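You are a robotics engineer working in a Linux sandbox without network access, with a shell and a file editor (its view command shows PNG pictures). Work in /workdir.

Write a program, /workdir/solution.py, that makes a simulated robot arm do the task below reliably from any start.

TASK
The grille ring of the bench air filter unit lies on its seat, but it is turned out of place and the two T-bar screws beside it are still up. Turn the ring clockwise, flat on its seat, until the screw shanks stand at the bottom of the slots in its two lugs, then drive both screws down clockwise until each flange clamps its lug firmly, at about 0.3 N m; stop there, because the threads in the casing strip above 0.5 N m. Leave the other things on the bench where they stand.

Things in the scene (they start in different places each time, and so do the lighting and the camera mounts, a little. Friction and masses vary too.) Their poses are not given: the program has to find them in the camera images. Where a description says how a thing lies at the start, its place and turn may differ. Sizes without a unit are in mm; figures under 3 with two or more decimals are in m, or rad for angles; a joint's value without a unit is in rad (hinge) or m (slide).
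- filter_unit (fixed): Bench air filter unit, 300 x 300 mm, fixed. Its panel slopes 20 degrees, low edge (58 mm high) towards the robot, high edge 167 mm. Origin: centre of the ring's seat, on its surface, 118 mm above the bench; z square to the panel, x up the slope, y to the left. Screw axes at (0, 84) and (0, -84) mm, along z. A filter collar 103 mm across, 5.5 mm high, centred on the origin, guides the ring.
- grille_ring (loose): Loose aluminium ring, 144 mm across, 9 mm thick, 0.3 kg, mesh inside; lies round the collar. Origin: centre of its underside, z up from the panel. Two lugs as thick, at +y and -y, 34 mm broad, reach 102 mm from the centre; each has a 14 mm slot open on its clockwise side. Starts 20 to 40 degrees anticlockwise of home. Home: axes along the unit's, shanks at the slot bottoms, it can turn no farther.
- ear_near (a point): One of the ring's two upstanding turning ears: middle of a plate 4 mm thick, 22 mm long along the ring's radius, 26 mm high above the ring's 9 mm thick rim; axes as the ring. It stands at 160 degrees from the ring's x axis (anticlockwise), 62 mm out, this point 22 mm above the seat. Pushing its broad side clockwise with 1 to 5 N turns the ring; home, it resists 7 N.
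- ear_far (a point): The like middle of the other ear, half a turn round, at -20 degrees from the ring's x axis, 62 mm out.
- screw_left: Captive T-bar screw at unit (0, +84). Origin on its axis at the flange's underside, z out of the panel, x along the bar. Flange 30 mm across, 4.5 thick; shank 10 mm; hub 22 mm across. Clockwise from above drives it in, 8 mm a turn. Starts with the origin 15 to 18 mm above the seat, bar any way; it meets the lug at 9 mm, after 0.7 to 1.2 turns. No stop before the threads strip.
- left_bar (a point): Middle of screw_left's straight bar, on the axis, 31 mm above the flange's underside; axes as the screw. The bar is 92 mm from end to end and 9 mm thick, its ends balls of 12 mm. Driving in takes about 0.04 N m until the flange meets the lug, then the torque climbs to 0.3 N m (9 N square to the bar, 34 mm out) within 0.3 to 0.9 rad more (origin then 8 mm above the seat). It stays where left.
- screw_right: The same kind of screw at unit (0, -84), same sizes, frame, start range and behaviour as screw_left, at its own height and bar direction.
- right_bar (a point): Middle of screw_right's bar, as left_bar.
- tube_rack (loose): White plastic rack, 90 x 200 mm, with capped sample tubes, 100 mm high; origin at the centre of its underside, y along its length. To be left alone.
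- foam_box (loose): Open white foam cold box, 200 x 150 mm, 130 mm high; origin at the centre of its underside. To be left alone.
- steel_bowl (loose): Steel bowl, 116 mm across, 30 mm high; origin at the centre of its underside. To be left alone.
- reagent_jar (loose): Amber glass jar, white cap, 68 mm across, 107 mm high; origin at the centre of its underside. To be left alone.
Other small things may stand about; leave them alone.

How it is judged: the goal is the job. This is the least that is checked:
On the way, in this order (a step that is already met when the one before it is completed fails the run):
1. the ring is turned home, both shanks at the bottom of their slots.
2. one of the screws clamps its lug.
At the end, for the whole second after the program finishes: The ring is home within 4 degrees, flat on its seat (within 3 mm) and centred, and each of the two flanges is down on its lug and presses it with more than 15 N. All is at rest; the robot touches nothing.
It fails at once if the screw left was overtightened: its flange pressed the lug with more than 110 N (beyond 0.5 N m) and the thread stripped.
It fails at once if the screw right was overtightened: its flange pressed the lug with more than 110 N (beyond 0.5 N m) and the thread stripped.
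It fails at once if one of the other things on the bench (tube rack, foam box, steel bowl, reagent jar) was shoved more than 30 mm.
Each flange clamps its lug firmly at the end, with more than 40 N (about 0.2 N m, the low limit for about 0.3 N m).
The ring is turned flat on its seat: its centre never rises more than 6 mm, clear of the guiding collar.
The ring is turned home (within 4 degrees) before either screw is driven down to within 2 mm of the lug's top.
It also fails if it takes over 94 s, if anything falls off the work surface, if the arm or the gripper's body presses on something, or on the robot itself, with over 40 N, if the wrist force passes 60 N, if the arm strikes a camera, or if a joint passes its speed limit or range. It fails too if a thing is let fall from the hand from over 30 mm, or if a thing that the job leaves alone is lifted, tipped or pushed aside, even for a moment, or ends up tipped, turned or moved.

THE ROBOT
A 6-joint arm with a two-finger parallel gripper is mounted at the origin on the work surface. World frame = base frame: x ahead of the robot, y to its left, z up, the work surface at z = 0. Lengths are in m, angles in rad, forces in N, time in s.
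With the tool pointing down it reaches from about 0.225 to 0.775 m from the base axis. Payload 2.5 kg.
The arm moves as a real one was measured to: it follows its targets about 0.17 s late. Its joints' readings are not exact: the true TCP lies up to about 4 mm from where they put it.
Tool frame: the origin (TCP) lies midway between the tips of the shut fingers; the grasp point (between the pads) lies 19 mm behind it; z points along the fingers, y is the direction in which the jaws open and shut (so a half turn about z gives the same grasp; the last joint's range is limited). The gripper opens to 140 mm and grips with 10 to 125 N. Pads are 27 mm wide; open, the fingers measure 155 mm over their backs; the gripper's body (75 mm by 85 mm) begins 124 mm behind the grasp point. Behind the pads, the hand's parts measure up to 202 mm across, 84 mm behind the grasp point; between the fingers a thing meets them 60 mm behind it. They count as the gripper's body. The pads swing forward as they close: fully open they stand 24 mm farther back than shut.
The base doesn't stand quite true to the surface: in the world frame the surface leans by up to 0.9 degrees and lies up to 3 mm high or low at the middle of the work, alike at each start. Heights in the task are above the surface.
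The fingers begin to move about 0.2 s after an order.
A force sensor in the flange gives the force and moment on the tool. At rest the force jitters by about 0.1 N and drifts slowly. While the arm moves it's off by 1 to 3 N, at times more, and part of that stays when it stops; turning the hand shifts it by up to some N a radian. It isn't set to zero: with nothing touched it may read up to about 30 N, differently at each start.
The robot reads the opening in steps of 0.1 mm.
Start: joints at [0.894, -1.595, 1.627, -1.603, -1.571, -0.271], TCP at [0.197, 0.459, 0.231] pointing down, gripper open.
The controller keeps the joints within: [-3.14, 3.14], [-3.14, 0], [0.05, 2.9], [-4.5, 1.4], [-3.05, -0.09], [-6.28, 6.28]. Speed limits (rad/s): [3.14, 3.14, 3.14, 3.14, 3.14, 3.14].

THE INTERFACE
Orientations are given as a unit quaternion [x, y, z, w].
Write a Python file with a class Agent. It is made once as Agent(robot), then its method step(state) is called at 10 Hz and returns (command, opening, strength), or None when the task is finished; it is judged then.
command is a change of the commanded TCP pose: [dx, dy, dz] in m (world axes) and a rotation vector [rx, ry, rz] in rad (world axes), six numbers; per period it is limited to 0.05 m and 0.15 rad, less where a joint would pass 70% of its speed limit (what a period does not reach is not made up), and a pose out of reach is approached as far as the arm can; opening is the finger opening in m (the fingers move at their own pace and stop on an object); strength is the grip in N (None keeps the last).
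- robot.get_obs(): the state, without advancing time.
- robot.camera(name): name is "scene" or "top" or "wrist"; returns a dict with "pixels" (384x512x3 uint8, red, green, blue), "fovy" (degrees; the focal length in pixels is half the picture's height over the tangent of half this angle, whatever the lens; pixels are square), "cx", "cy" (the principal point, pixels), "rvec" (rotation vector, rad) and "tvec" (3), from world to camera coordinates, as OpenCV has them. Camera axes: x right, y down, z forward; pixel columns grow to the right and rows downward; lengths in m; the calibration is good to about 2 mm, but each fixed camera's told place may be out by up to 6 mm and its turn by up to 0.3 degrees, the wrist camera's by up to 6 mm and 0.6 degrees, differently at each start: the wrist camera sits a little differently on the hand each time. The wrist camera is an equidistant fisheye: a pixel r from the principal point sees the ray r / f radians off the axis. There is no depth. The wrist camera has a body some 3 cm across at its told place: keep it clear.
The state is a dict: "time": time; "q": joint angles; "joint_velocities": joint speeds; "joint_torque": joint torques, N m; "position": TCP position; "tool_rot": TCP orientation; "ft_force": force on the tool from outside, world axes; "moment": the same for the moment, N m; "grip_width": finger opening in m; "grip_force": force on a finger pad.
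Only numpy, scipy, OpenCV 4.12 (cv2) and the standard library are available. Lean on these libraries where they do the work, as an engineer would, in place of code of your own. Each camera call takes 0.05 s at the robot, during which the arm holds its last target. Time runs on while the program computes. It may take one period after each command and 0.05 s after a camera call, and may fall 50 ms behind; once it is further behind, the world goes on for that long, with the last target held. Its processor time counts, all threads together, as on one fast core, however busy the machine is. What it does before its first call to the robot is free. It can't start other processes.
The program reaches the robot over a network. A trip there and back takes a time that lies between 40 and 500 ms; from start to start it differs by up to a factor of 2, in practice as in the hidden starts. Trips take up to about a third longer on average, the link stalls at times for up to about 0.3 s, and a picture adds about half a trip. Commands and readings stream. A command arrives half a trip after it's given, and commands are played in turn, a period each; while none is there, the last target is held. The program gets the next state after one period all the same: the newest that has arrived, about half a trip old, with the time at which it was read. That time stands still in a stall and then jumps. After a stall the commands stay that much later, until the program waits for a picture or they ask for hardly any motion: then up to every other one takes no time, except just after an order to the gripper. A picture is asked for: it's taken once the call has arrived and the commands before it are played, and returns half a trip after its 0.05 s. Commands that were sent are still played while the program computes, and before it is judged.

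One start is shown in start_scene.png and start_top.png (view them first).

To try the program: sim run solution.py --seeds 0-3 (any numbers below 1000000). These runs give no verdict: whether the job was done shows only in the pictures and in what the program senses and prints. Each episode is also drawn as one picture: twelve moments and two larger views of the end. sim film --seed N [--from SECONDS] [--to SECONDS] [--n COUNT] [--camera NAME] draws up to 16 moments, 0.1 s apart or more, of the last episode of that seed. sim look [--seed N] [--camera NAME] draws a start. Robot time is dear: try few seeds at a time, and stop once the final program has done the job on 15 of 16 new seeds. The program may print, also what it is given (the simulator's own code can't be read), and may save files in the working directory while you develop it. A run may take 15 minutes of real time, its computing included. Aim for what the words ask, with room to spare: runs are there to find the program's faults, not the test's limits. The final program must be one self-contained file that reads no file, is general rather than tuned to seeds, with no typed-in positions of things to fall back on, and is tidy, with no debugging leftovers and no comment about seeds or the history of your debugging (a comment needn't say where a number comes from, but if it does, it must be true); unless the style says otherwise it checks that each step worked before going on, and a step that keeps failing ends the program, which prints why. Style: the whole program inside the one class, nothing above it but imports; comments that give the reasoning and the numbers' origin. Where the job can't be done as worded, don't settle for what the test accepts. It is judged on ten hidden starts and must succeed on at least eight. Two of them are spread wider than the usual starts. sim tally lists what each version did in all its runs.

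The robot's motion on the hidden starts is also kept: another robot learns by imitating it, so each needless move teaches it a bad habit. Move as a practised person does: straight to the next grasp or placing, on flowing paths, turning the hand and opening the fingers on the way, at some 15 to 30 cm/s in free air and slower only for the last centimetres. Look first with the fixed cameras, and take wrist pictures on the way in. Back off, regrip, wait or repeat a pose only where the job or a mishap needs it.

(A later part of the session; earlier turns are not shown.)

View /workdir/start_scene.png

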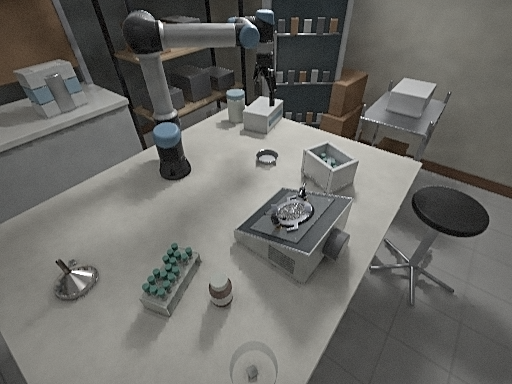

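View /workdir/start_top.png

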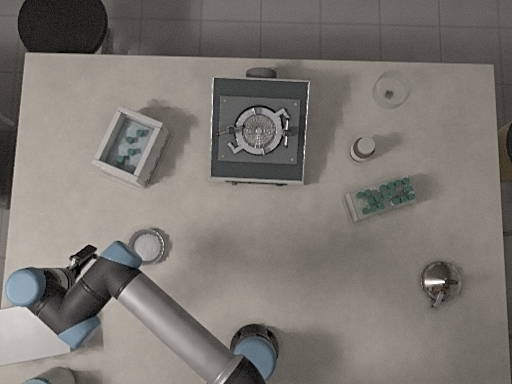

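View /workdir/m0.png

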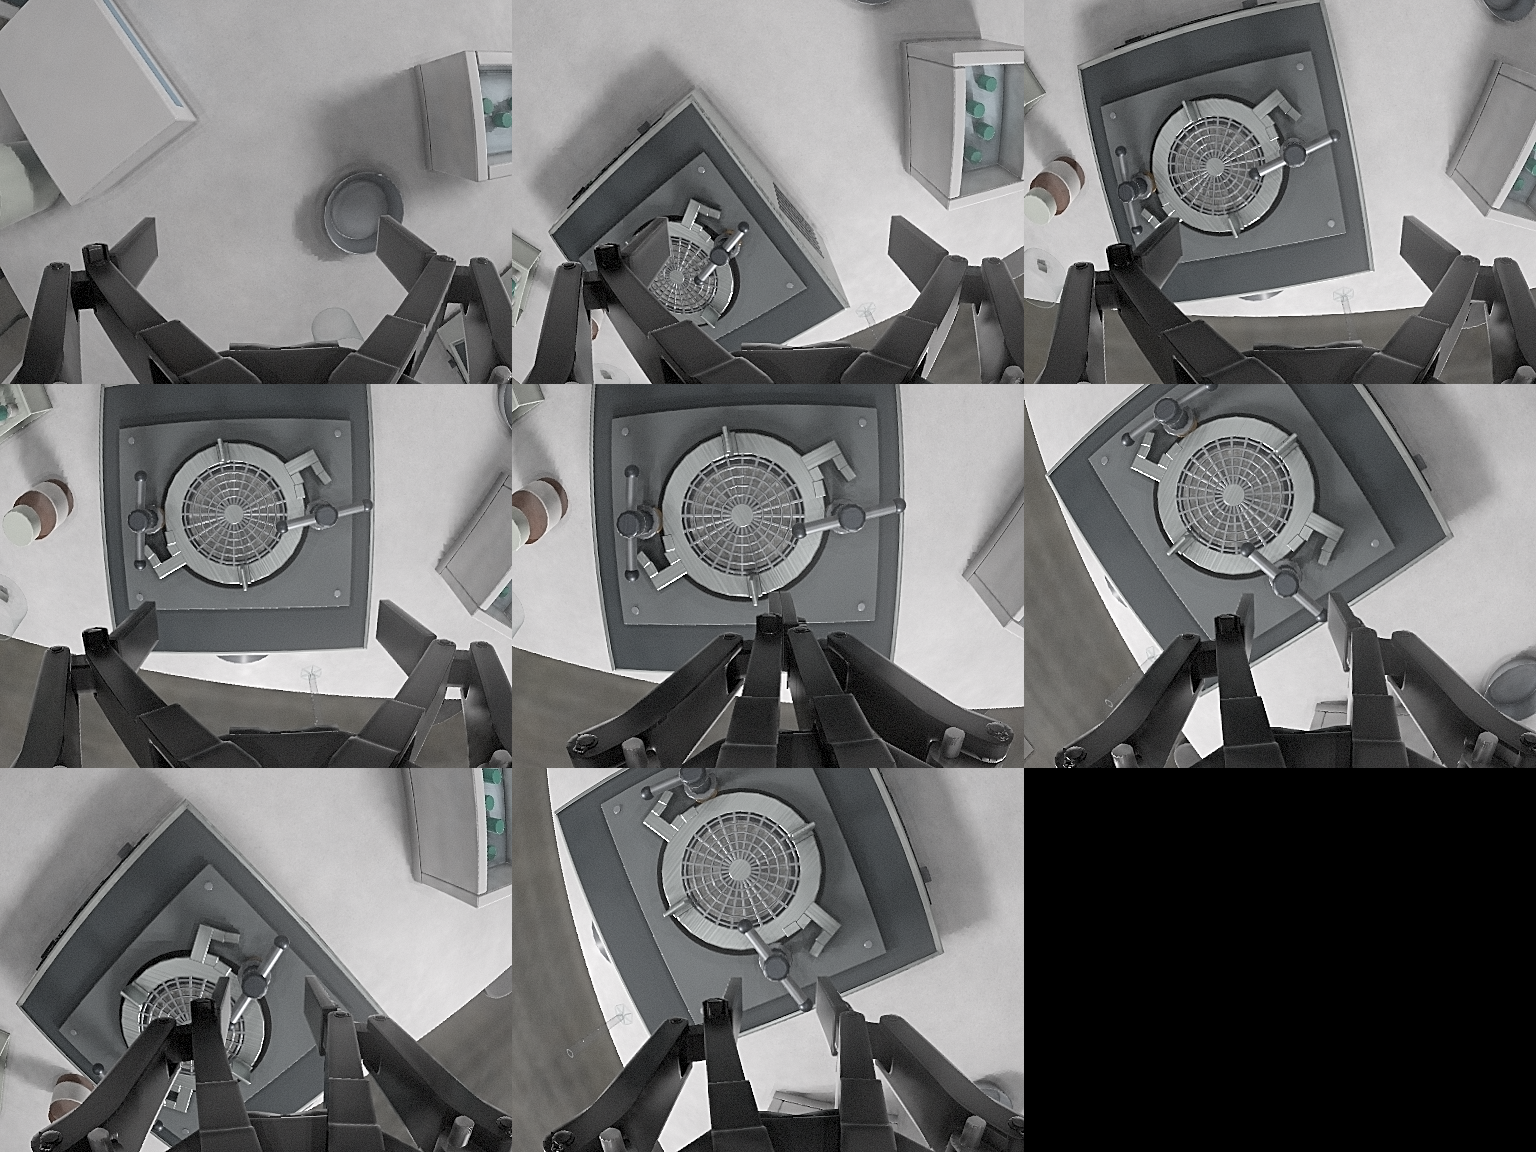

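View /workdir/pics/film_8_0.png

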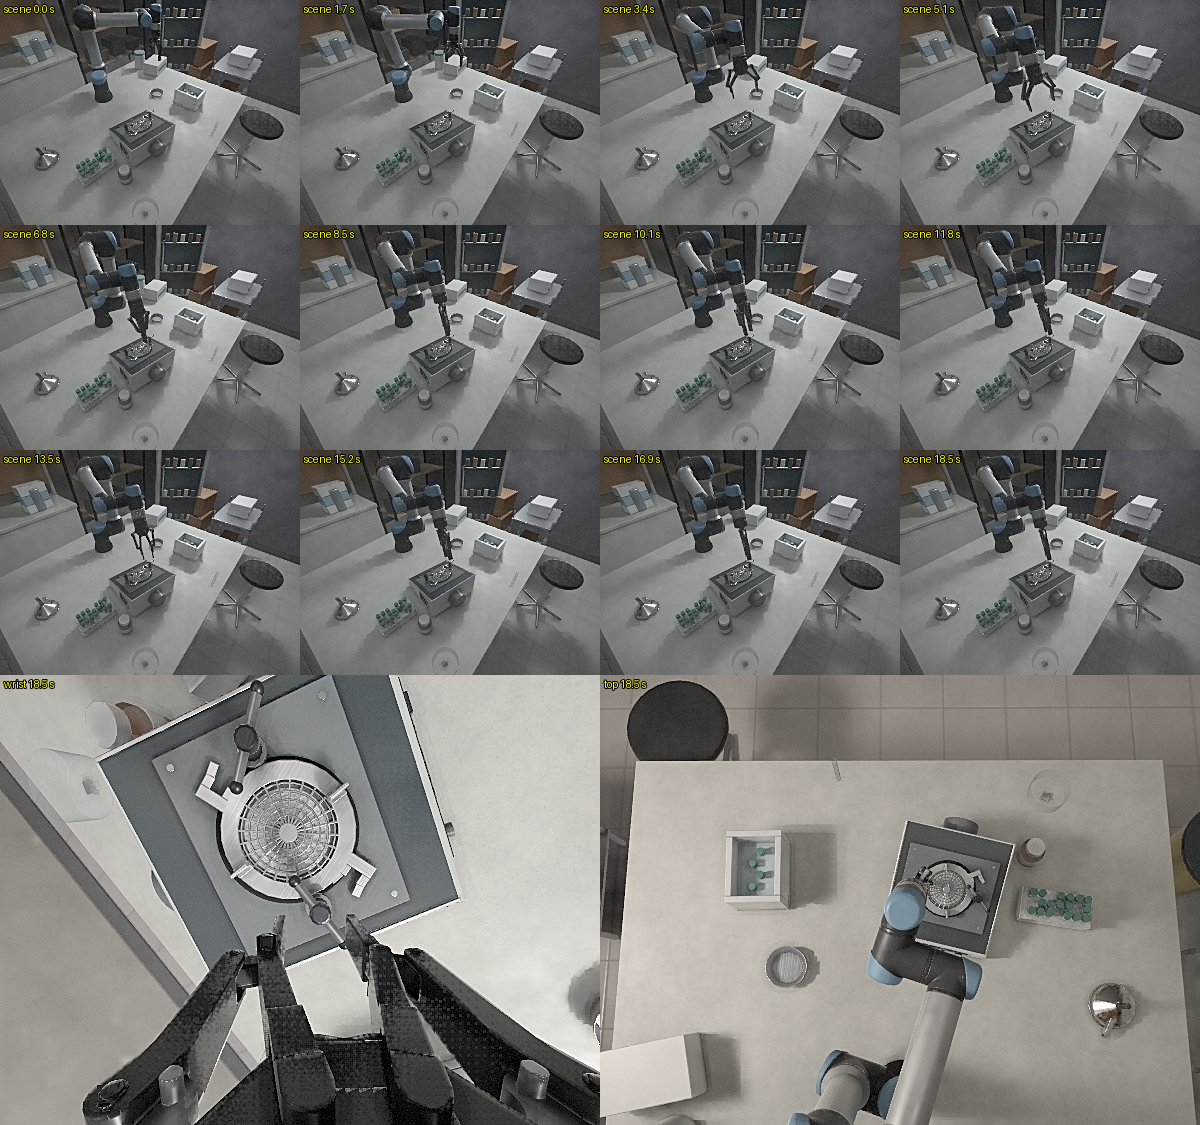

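```bash
cd /workdir; cat > a2.py <<'E'
import pickle,glob,cv2,numpy as np
from scipy.spatial.transform import Rotation as R
def proj(c,P):
    Q=P@R.from_rotvec(c['rvec']).as_matrix().T+c['tvec'];f=192/np.tan(np.radians(c['fovy']/2))
    r=np.hypot(Q[...,0],Q[...,1]);k=f*np.arctan2(r,Q[...,2])/r
    return (Q[...,0]*k+c['cx']).astype('f'),(Q[...,1]*k+c['cy']).astype('f')
ims=[];fi=[]
for k,f in enumerate(sorted(glob.glob('data/p*.pk'))):
    log,pics,u=pickle.load(open(f,'rb'))
    U=R.from_euler('ZY',[u[2],-np.radians(20)]).as_matrix();o=np.array([u[0],u[1],.118])
    x,y=np.meshgrid(np.linspace(.16,-.16,801),np.linspace(.16,-.16,801),indexing='ij')
    c=pics[5][1]
    ims.append(cv2.remap(c['pixels'][...,::-1],*proj(c,np.stack([x,y,x*0],-1)@U.T+o),cv2.INTER_CUBIC))
    fi.append(cv2.resize(pics[2][1]['pixels'][190:,:,::-1],None,fx=3,fy=3,interpolation=cv2.INTER_CUBIC))
cv2.imwrite('m.png',np.hstack(ims));cv2.imwrite('z.png',np.vstack(fi))
E
python3 a2.py
```

View /workdir/m.png

View /workdir/z.png

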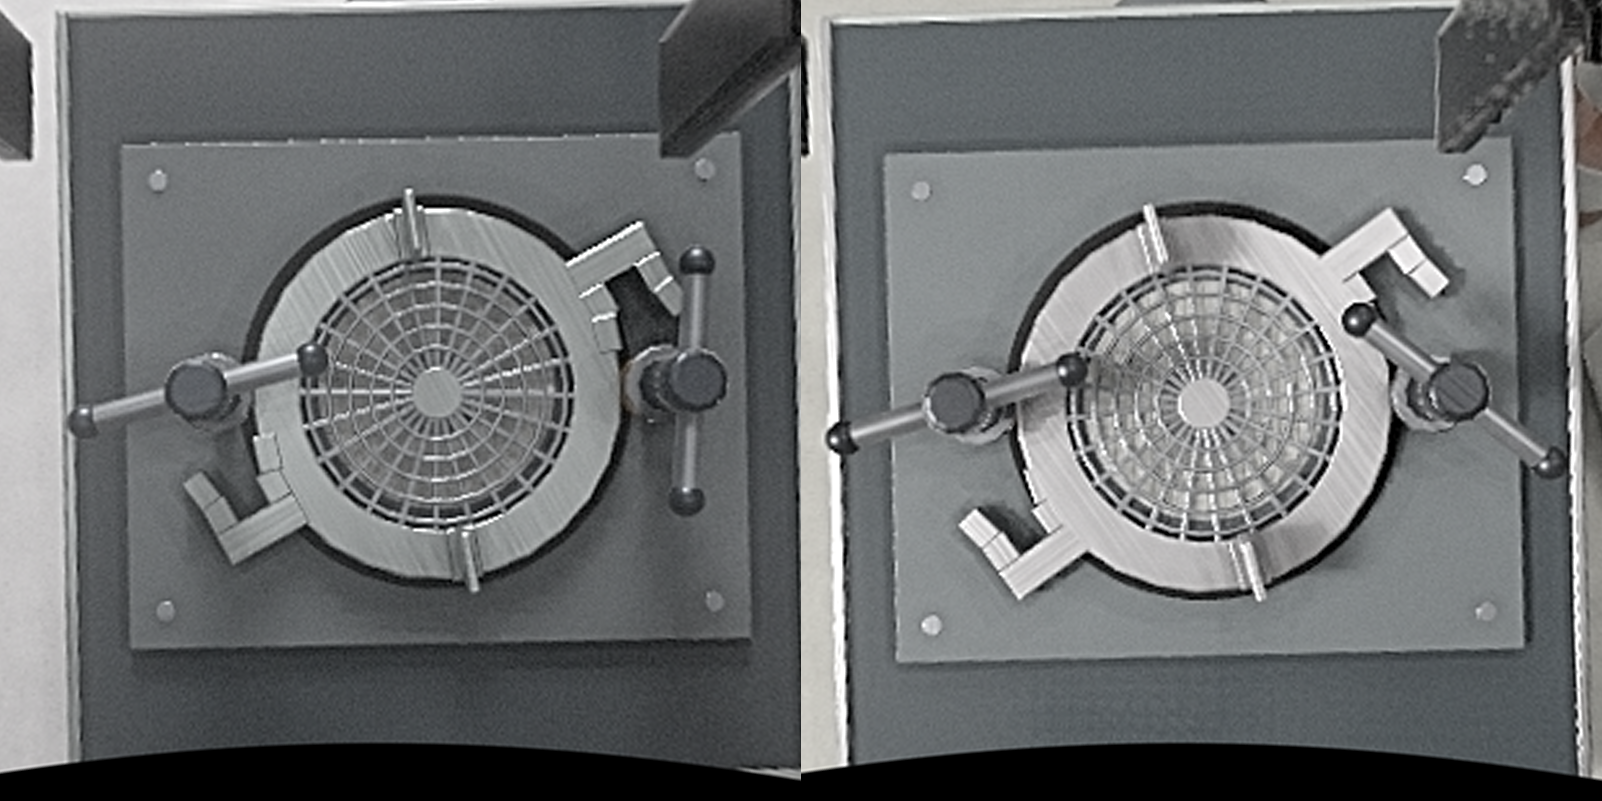

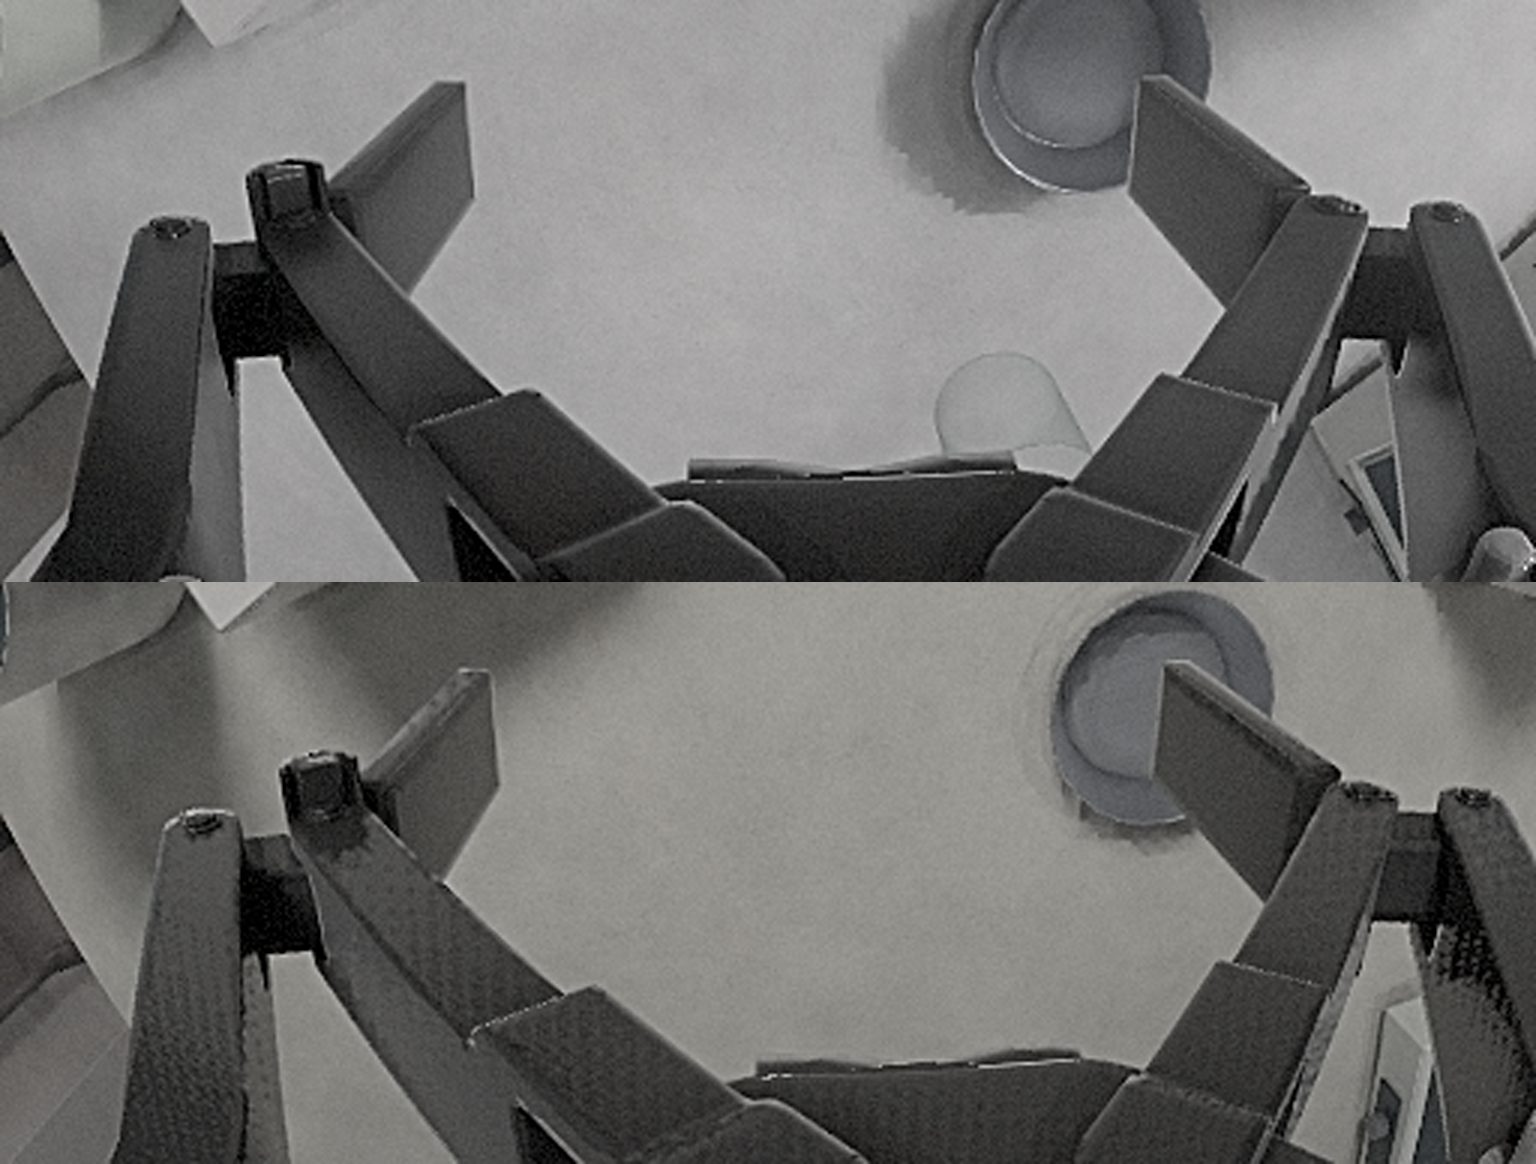

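```bash
cd /workdir; cat > a3.py <<'E'
import pickle,glob,cv2,numpy as np,time
from scipy.spatial.transform import Rotation as R
from scipy.optimize import least_squares
from scipy.ndimage import map_coordinates
np.set_printoptions(precision=2,suppress=True,linewidth=200)
def pc(c,Q):
    f=192/np.tan(np.radians(c['fovy']/2));r=np.hypot(Q[...,0],Q[...,1]);k=f*np.arctan2(r,Q[...,2])/r
    return np.stack([Q[...,0]*k+c['cx'],Q[...,1]*k+c['cy']],-1)
def seg(a,b,n):
    a,b=np.array(a,float),np.array(b,float);t=np.linspace(.1,.9,n)[:,None];return np.stack([a+(b-a)*t,a+(b-a)*(t+.01)],1)
def fingers(z=-24,x=13.5,th=7.5,w=70):
    E=[]
    for s in (1,-1):
        o=[(-x,s*w,z-35),(-x,s*w,z),(x,s*w,z),(x,s*(w+th),z),(x,s*(w+th),z-35)][::s]
        E+=[seg(o[i],o[i+1],n) for i,n in enumerate([10,10,4,10][::s])]
    return np.vstack(E)/1e3
def find(g,uv,reach):
    t=uv[:,1]-uv[:,0];t/=np.linalg.norm(t,axis=1)[:,None];n=np.c_[t[:,1],-t[:,0]]
    s=np.arange(-reach,reach+.01,.25);P=uv[:,0,None]+n[:,None]*s[:,None]
    f=lambda P:map_coordinates(g,[P[...,1],P[...,0]],order=1)
    d=f(P+n[:,None]*.75)-f(P-n[:,None]*.75);k=d.argmax(1)
    return P[np.arange(len(P)),k],n,d.max(1)
def cal(c,st):
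    Rt=R.from_quat(st['tool_rot']);Rc=R.from_rotvec(c['rvec']);M=Rc*Rt;t=Rc.apply(st['position'])+c['tvec']
    g=cv2.GaussianBlur(cv2.cvtColor(c['pixels'],cv2.COLOR_RGB2GRAY).astype('f'),(0,0),.8)
    E=fingers();Q=E@M.as_matrix().T+t
    pr=lambda x:pc(c,Q@R.from_rotvec(x[3:]).as_matrix().T+x[:3])
    x=np.zeros(6)
    for reach in (14,6,3):
        p,n,d=find(g,pr(x),reach)
        r=least_squares(lambda x:np.r_[((pr(x)[:,0]-p)*n).sum(1)/.7,x/[.003,.003,.003,.006,.006,.006]],x,loss='soft_l1',x_scale=.003);x=r.x
    return x,pr(x)[:,0],p,r.fun[:-6]*.7,d
if __name__=='__main__':
  ims=[]
  for f in sorted(glob.glob('data/s*.pk')):
    d=pickle.load(open(f,'rb'));c=d['wrist'];x,uv,p,res,dd=cal(c,d['st'])
    print(x[:3]*1e3,np.degrees(x[3:]),res.std(),np.median(dd),[round(res[a:b].mean(),2) for a,b in [(0,10),(10,20),(20,24),(24,34),(34,44),(44,48),(48,58),(58,68)]])
    im=cv2.resize(c['pixels'][...,::-1],None,fx=2,fy=2,interpolation=cv2.INTER_CUBIC)
    for a,b in zip(uv,p): cv2.circle(im,tuple((a*2+.5).round().astype(int)),1,(0,0,255),-1);cv2.circle(im,tuple((b*2+.5).round().astype(int)),0,(0,255,0),-1)
    ims.append(im[400:620,150:950])
  cv2.imwrite('m.png',np.hstack([np.vstack(ims[:3]),np.vstack(ims[3:])]))
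E
python3 a3.py
```

View /workdir/m.png

```text
[ 0.3   7.32 -3.21] [ 0.16  0.22 -0.1 ] 1.4684878357502547 28.625202 [np.float64(2.02), np.float64(0.18), np.float64(-1.1), np.float64(0.7), np.float64(2.43), np.float64(-0.05), np.float64(0.02), np.float64(1.56)]
[ 0.99  7.23 -0.69] [0.08 0.07 0.18] 1.0715355136445315 31.141415 [np.float64(1.61), np.float64(0.05), np.float64(0.08), np.float64(1.6), np.float64(1.98), np.float64(-0.46), np.float64(0.11), np.float64(2.41)]
[-0.24  3.75 -4.44] [ 0.   -0.03 -0.19] 1.0630052624054682 38.178818 [np.float64(2.49), np.float64(0.06), np.float64(-0.16), np.float64(1.02), np.float64(1.68), np.float64(-0.33), np.float64(0.14), np.float64(2.32)]
[-3.13  4.49 -3.15] [-0.19 -0.22  0.07] 0.757518170115198 42.006664 [np.float64(1.69), np.float64(-0.01), np.float64(0.34), np.float64(0.98), np.float64(1.0), np.float64(-0.23), np.float64(0.08), np.float64(1.53)]
[ 1.3  -1.43 -1.06] [0.18 0.1  0.55] 0.885560025082453 36.70765 [np.float64(2.36), np.float64(0.05), np.float64(-0.04), np.float64(1.09), np.float64(0.95), np.float64(-0.26), np.float64(0.05), np.float64(1.6)]
[0.1  1.22 1.54] [ 0.08 -0.06 -0.41] 1.0963346059351557 29.32367 [np.float64(1.94), np.float64(0.01), np.float64(-0.62), np.float64(1.14), np.float64(1.6), np.float64(-0.18), np.float64(0.09), np.float64(2.42)]
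```

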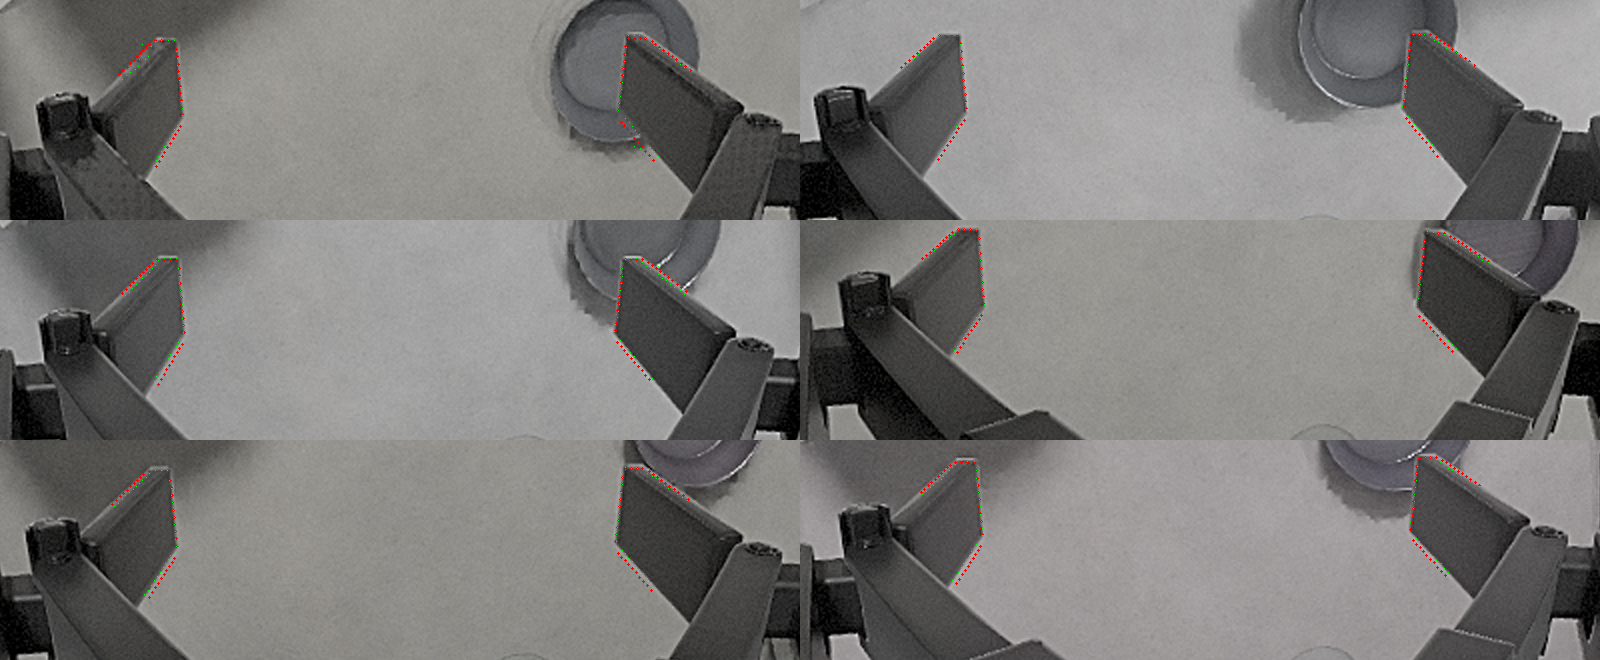

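```bash
cd /workdir; cat > a4.py <<'E'
from a3 import *
def unit(a,b,rg,zg=0):
    c=[(a,b,0),(a,-b,0),(-a,-b,0),(-a,b,0)]
    E=[seg(c[i],c[(i+1)%4],24) for i in range(4)]
    t=np.linspace(0,2*np.pi,48,endpoint=False)[:,None]+[0,.01]
    E.append(np.stack([rg*np.cos(t),rg*np.sin(t),0*t+zg],-1))
    return np.vstack(E)/1e3
for k,f in enumerate(sorted(glob.glob('data/p*.pk'))):
    log,pics,u=pickle.load(open(f,'rb'))
    U0=R.from_euler('ZY',[u[2],-np.radians(20)]);o=np.array([u[0],u[1],.118])
    V=[p[1] for p in pics[3:]]
    G=[cv2.GaussianBlur(cv2.cvtColor(c['pixels'],cv2.COLOR_RGB2GRAY).astype('f'),(0,0),.8) for c in V]
    def pr(x,i):
        E=unit(102+x[12]*1e3,124+x[13]*1e3,77.5+x[14]*1e3)[:,::-1]
        P=E@(U0*R.from_rotvec(x[9:12])).as_matrix().T+o+U0.apply(x[6:9]);c=V[i]
        Q=P@R.from_rotvec(c['rvec']).as_matrix().T+c['tvec']
        return pc(c,Q@R.from_rotvec(x[3:6]).as_matrix().T+x[:3])
    x=np.zeros(15);x[:6]=cal(pics[2][1],log[0][0])[0];print('finger',x[:3]*1e3,np.degrees(x[3:6]))
    x[6:9]=[[.002,-.013,0],[-.001,-.001,0]][k]
    sig=np.r_[[.003]*3,[.006]*3,[.02]*3,[.03]*3,[.005]*3]
    for reach,use in ((14,[2,3]),(8,[2,3]),(8,range(2,7)),(4,range(2,7)),(2.5,range(2,7))):
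        O={}
        for i in use:
            uv=pr(x,i);p,n,d=find(G[i],uv,reach);ok=(d>4)&(uv[:,0,1]>5)&((uv[:,0,1]<205)|((uv[:,0,1]<230)&(i==2)));O[i]=p,n,ok
        fn=lambda x:[((pr(x,i)[:,0]-p)*n).sum(1)[ok] for i,(p,n,ok) in O.items()]
        x=least_squares(lambda x:np.r_[np.concatenate(fn(x))/.5,x/sig],x,loss='cauchy',x_scale=.003).x
    print('mount',x[:3]*1e3,np.degrees(x[3:6]),'unit',x[6:9]*1e3,np.degrees(x[9:12]),'dims',x[12:]*1e3,[np.median(abs(r)).round(2) for r in fn(x)])
    pickle.dump(x,open(f'data/b{k}.pk','wb'))
    ims=[]
    for i,c in enumerate(V):
        im=c['pixels'][...,::-1].copy();uv=pr(x,i);p,n,d=find(G[i],uv,5)
        print(i,np.median(abs(((uv[:,0]-p)*n).sum(1))[(d>4)&(uv[:,0,1]<210)]))
        for a in uv[:,0]:cv2.circle(im,tuple(a.round().astype(int)),0,(0,0,255),-1)
        ims.append(im)
    cv2.imwrite(f'm{k}.png',np.vstack([np.hstack(ims[:3]),np.hstack(ims[4:7])]))
E
python3 a4.py
```

View /workdir/m0.png

```text
finger [-3.13  4.49 -3.15] [-0.19 -0.22  0.07]
mount [-4.33  2.23  0.22] [-0.44  0.02  0.07] unit [-1.31 -9.69  3.44] [-0.15  0.25  1.17] dims [-2.1  -1.26  0.5 ] [np.float64(0.24), np.float64(0.04), np.float64(0.24), np.float64(0.03), np.float64(0.24)]
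0 0.5000000000000016
1 0.2499999999999981
2 0.24999999999998798
3 0.0
4 0.24999999999999356
5 0.0
6 0.2499999999999987
finger [ 0.3   7.32 -3.21] [ 0.16  0.22 -0.1 ]
mount [2.26 3.65 0.18] [-0.3  -0.31  0.13] unit [-5.58 -1.28  6.36] [-0.02  0.39  1.64] dims [-2.09 -0.89  0.59] [np.float64(0.01), np.float64(0.05), np.float64(0.03), np.float64(0.22), np.float64(0.03)]
0 0.5000000000000051
1 0.2499999999999944
2 0.0
3 0.0
4 0.0
5 0.24999999999999267
6 0.0
```

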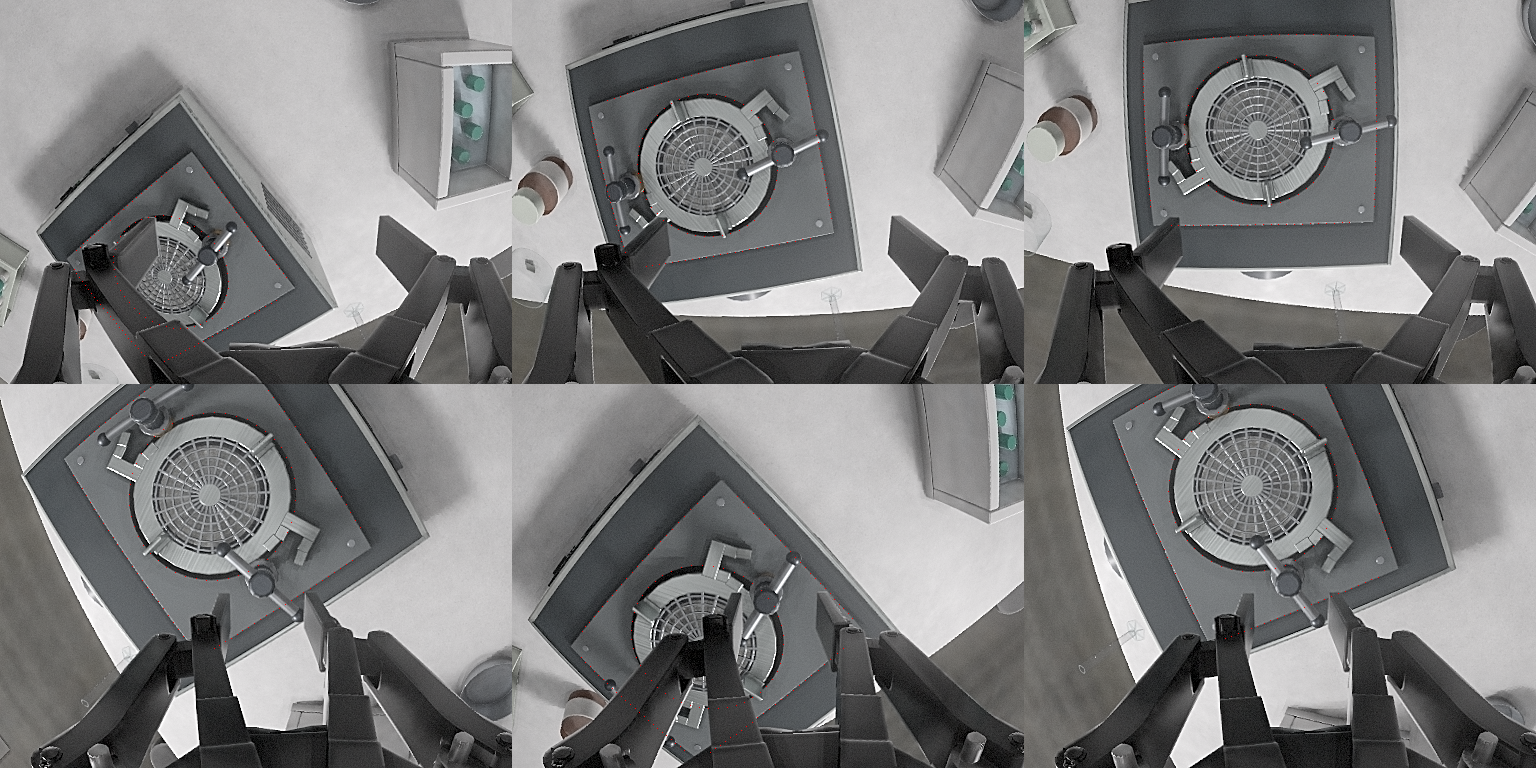

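```bash
cd /workdir; cat > a5.py <<'E'
from a3 import *
def fm(g):
    xl,xh,z,w,th,dl,dh=g;E=[]
    for s in (1,-1):
        o=[(xl,s*(w+dl),z-35),(xl,s*w,z),(xh,s*w,z),(xh,s*(w+th),z),(xh,s*(w+th+dh),z-35)][::s]
        E+=[seg(o[i],o[i+1],n) for i,n in enumerate([10,10,4,10][::s])]
    return np.vstack(E)/1e3
D=[]
for k,f in enumerate(sorted(glob.glob('data/p*.pk'))):
    log,pics,u=pickle.load(open(f,'rb'));b=pickle.load(open(f'data/b{k}.pk','rb'))
    D+=[(pics[2][1],log[0][0],b[:6])]
for f in sorted(glob.glob('data/s*.pk')):
    d=pickle.load(open(f,'rb'));D.append((d['wrist'],d['st'],None))
O=[];x0=[]
for c,st,b in D:
    x,uv,p,res,d=cal(c,st);x0+=list(x)
    t=np.gradient(uv,axis=0)
    Rt=R.from_quat(st['tool_rot']);Rc=R.from_rotvec(c['rvec']);M=(Rc*Rt).as_matrix();t=Rc.apply(st['position'])+c['tvec']
    g=cv2.GaussianBlur(cv2.cvtColor(c['pixels'],cv2.COLOR_RGB2GRAY).astype('f'),(0,0),.8)
    p,n,d=find(g,pc(c,(fingers()@M.T+t)@R.from_rotvec(x[3:]).as_matrix().T+x[:3]),4);O.append((c,M,t,p,n,b))
g0=np.array([-13.5,13.5,-24,70,7.5,0,0])
def fn(v):
    E=fm(v[:7])[:,0];r=[(v[:7]-g0)/[3,3,1,.3,2,3,3]]
    for i,(c,M,t,p,n,b) in enumerate(O):
        x=v[7+6*i:13+6*i];r+=[((pc(c,(E@M.T+t)@R.from_rotvec(x[3:]).as_matrix().T+x[:3])-p)*n).sum(1)/.7,x/[.003,.003,.003,.004,.004,.004]]
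        if b is not None:
            e=x-b;r+=[[(e[0]+e[4]*.3)/.0002,(e[1]-e[3]*.3)/.0002]*3,e[3:]/.002]
    return np.concatenate(r)
v=least_squares(fn,np.r_[g0,x0],loss='soft_l1',x_scale=np.r_[[1]*7,[.003]*len(x0)]).x
print(v[:7]);print(v[7:].reshape(-1,6)*([1e3]*3+[57.3]*3))
ims=[]
for k,f in enumerate(sorted(glob.glob('data/p*.pk'))):
    log,pics,u=pickle.load(open(f,'rb'));x=pickle.load(open(f'data/b{k}.pk','rb'))
    U0=R.from_euler('ZY',[u[2],-np.radians(20)]);o=np.array([u[0],u[1],.118]);c=pics[6][1]
    a,b=np.meshgrid(np.linspace(.08,-.08,641),np.linspace(.12,-.12,961),indexing='ij')
    E=R.from_euler('z',[29.5,36][k],degrees=True).apply(np.stack([a,b,a*0+.009],-1).reshape(-1,3))
    P=E@(U0*R.from_rotvec(x[9:12])).as_matrix().T+o+U0.apply(x[6:9])
    Q=P@R.from_rotvec(c['rvec']).as_matrix().T+c['tvec'];uv=pc(c,Q@R.from_rotvec(x[3:6]).as_matrix().T+x[:3]).reshape(641,961,2).astype('f')
    im=cv2.remap(c['pixels'][...,::-1],uv[...,0],uv[...,1],cv2.INTER_CUBIC);im[::40,::4]=(0,0,255);im[::4,::40]=(0,0,255);ims.append(im)
cv2.imwrite('m.png',np.vstack(ims))
E
python3 a5.py
```

View /workdir/m.png

```text
[-12.94  12.37 -25.45  70.03   5.53  -0.12   0.34]
[[-3.83  1.96 -1.88 -0.48 -0.07  0.06]
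 [ 2.67  4.65 -2.22 -0.12 -0.37 -0.21]
 [ 1.16  5.5  -2.16  0.12  0.01 -0.33]
 [ 0.63  5.43  0.53 -0.    0.16  0.32]
 [-0.16  1.68 -3.46 -0.08 -0.05 -0.17]
 [-3.59  2.62 -2.01 -0.28 -0.12  0.1 ]
 [ 1.75 -3.75  0.01 -0.01 -0.    0.57]
 [-0.15 -1.    2.66 -0.07 -0.01 -0.34]]
```

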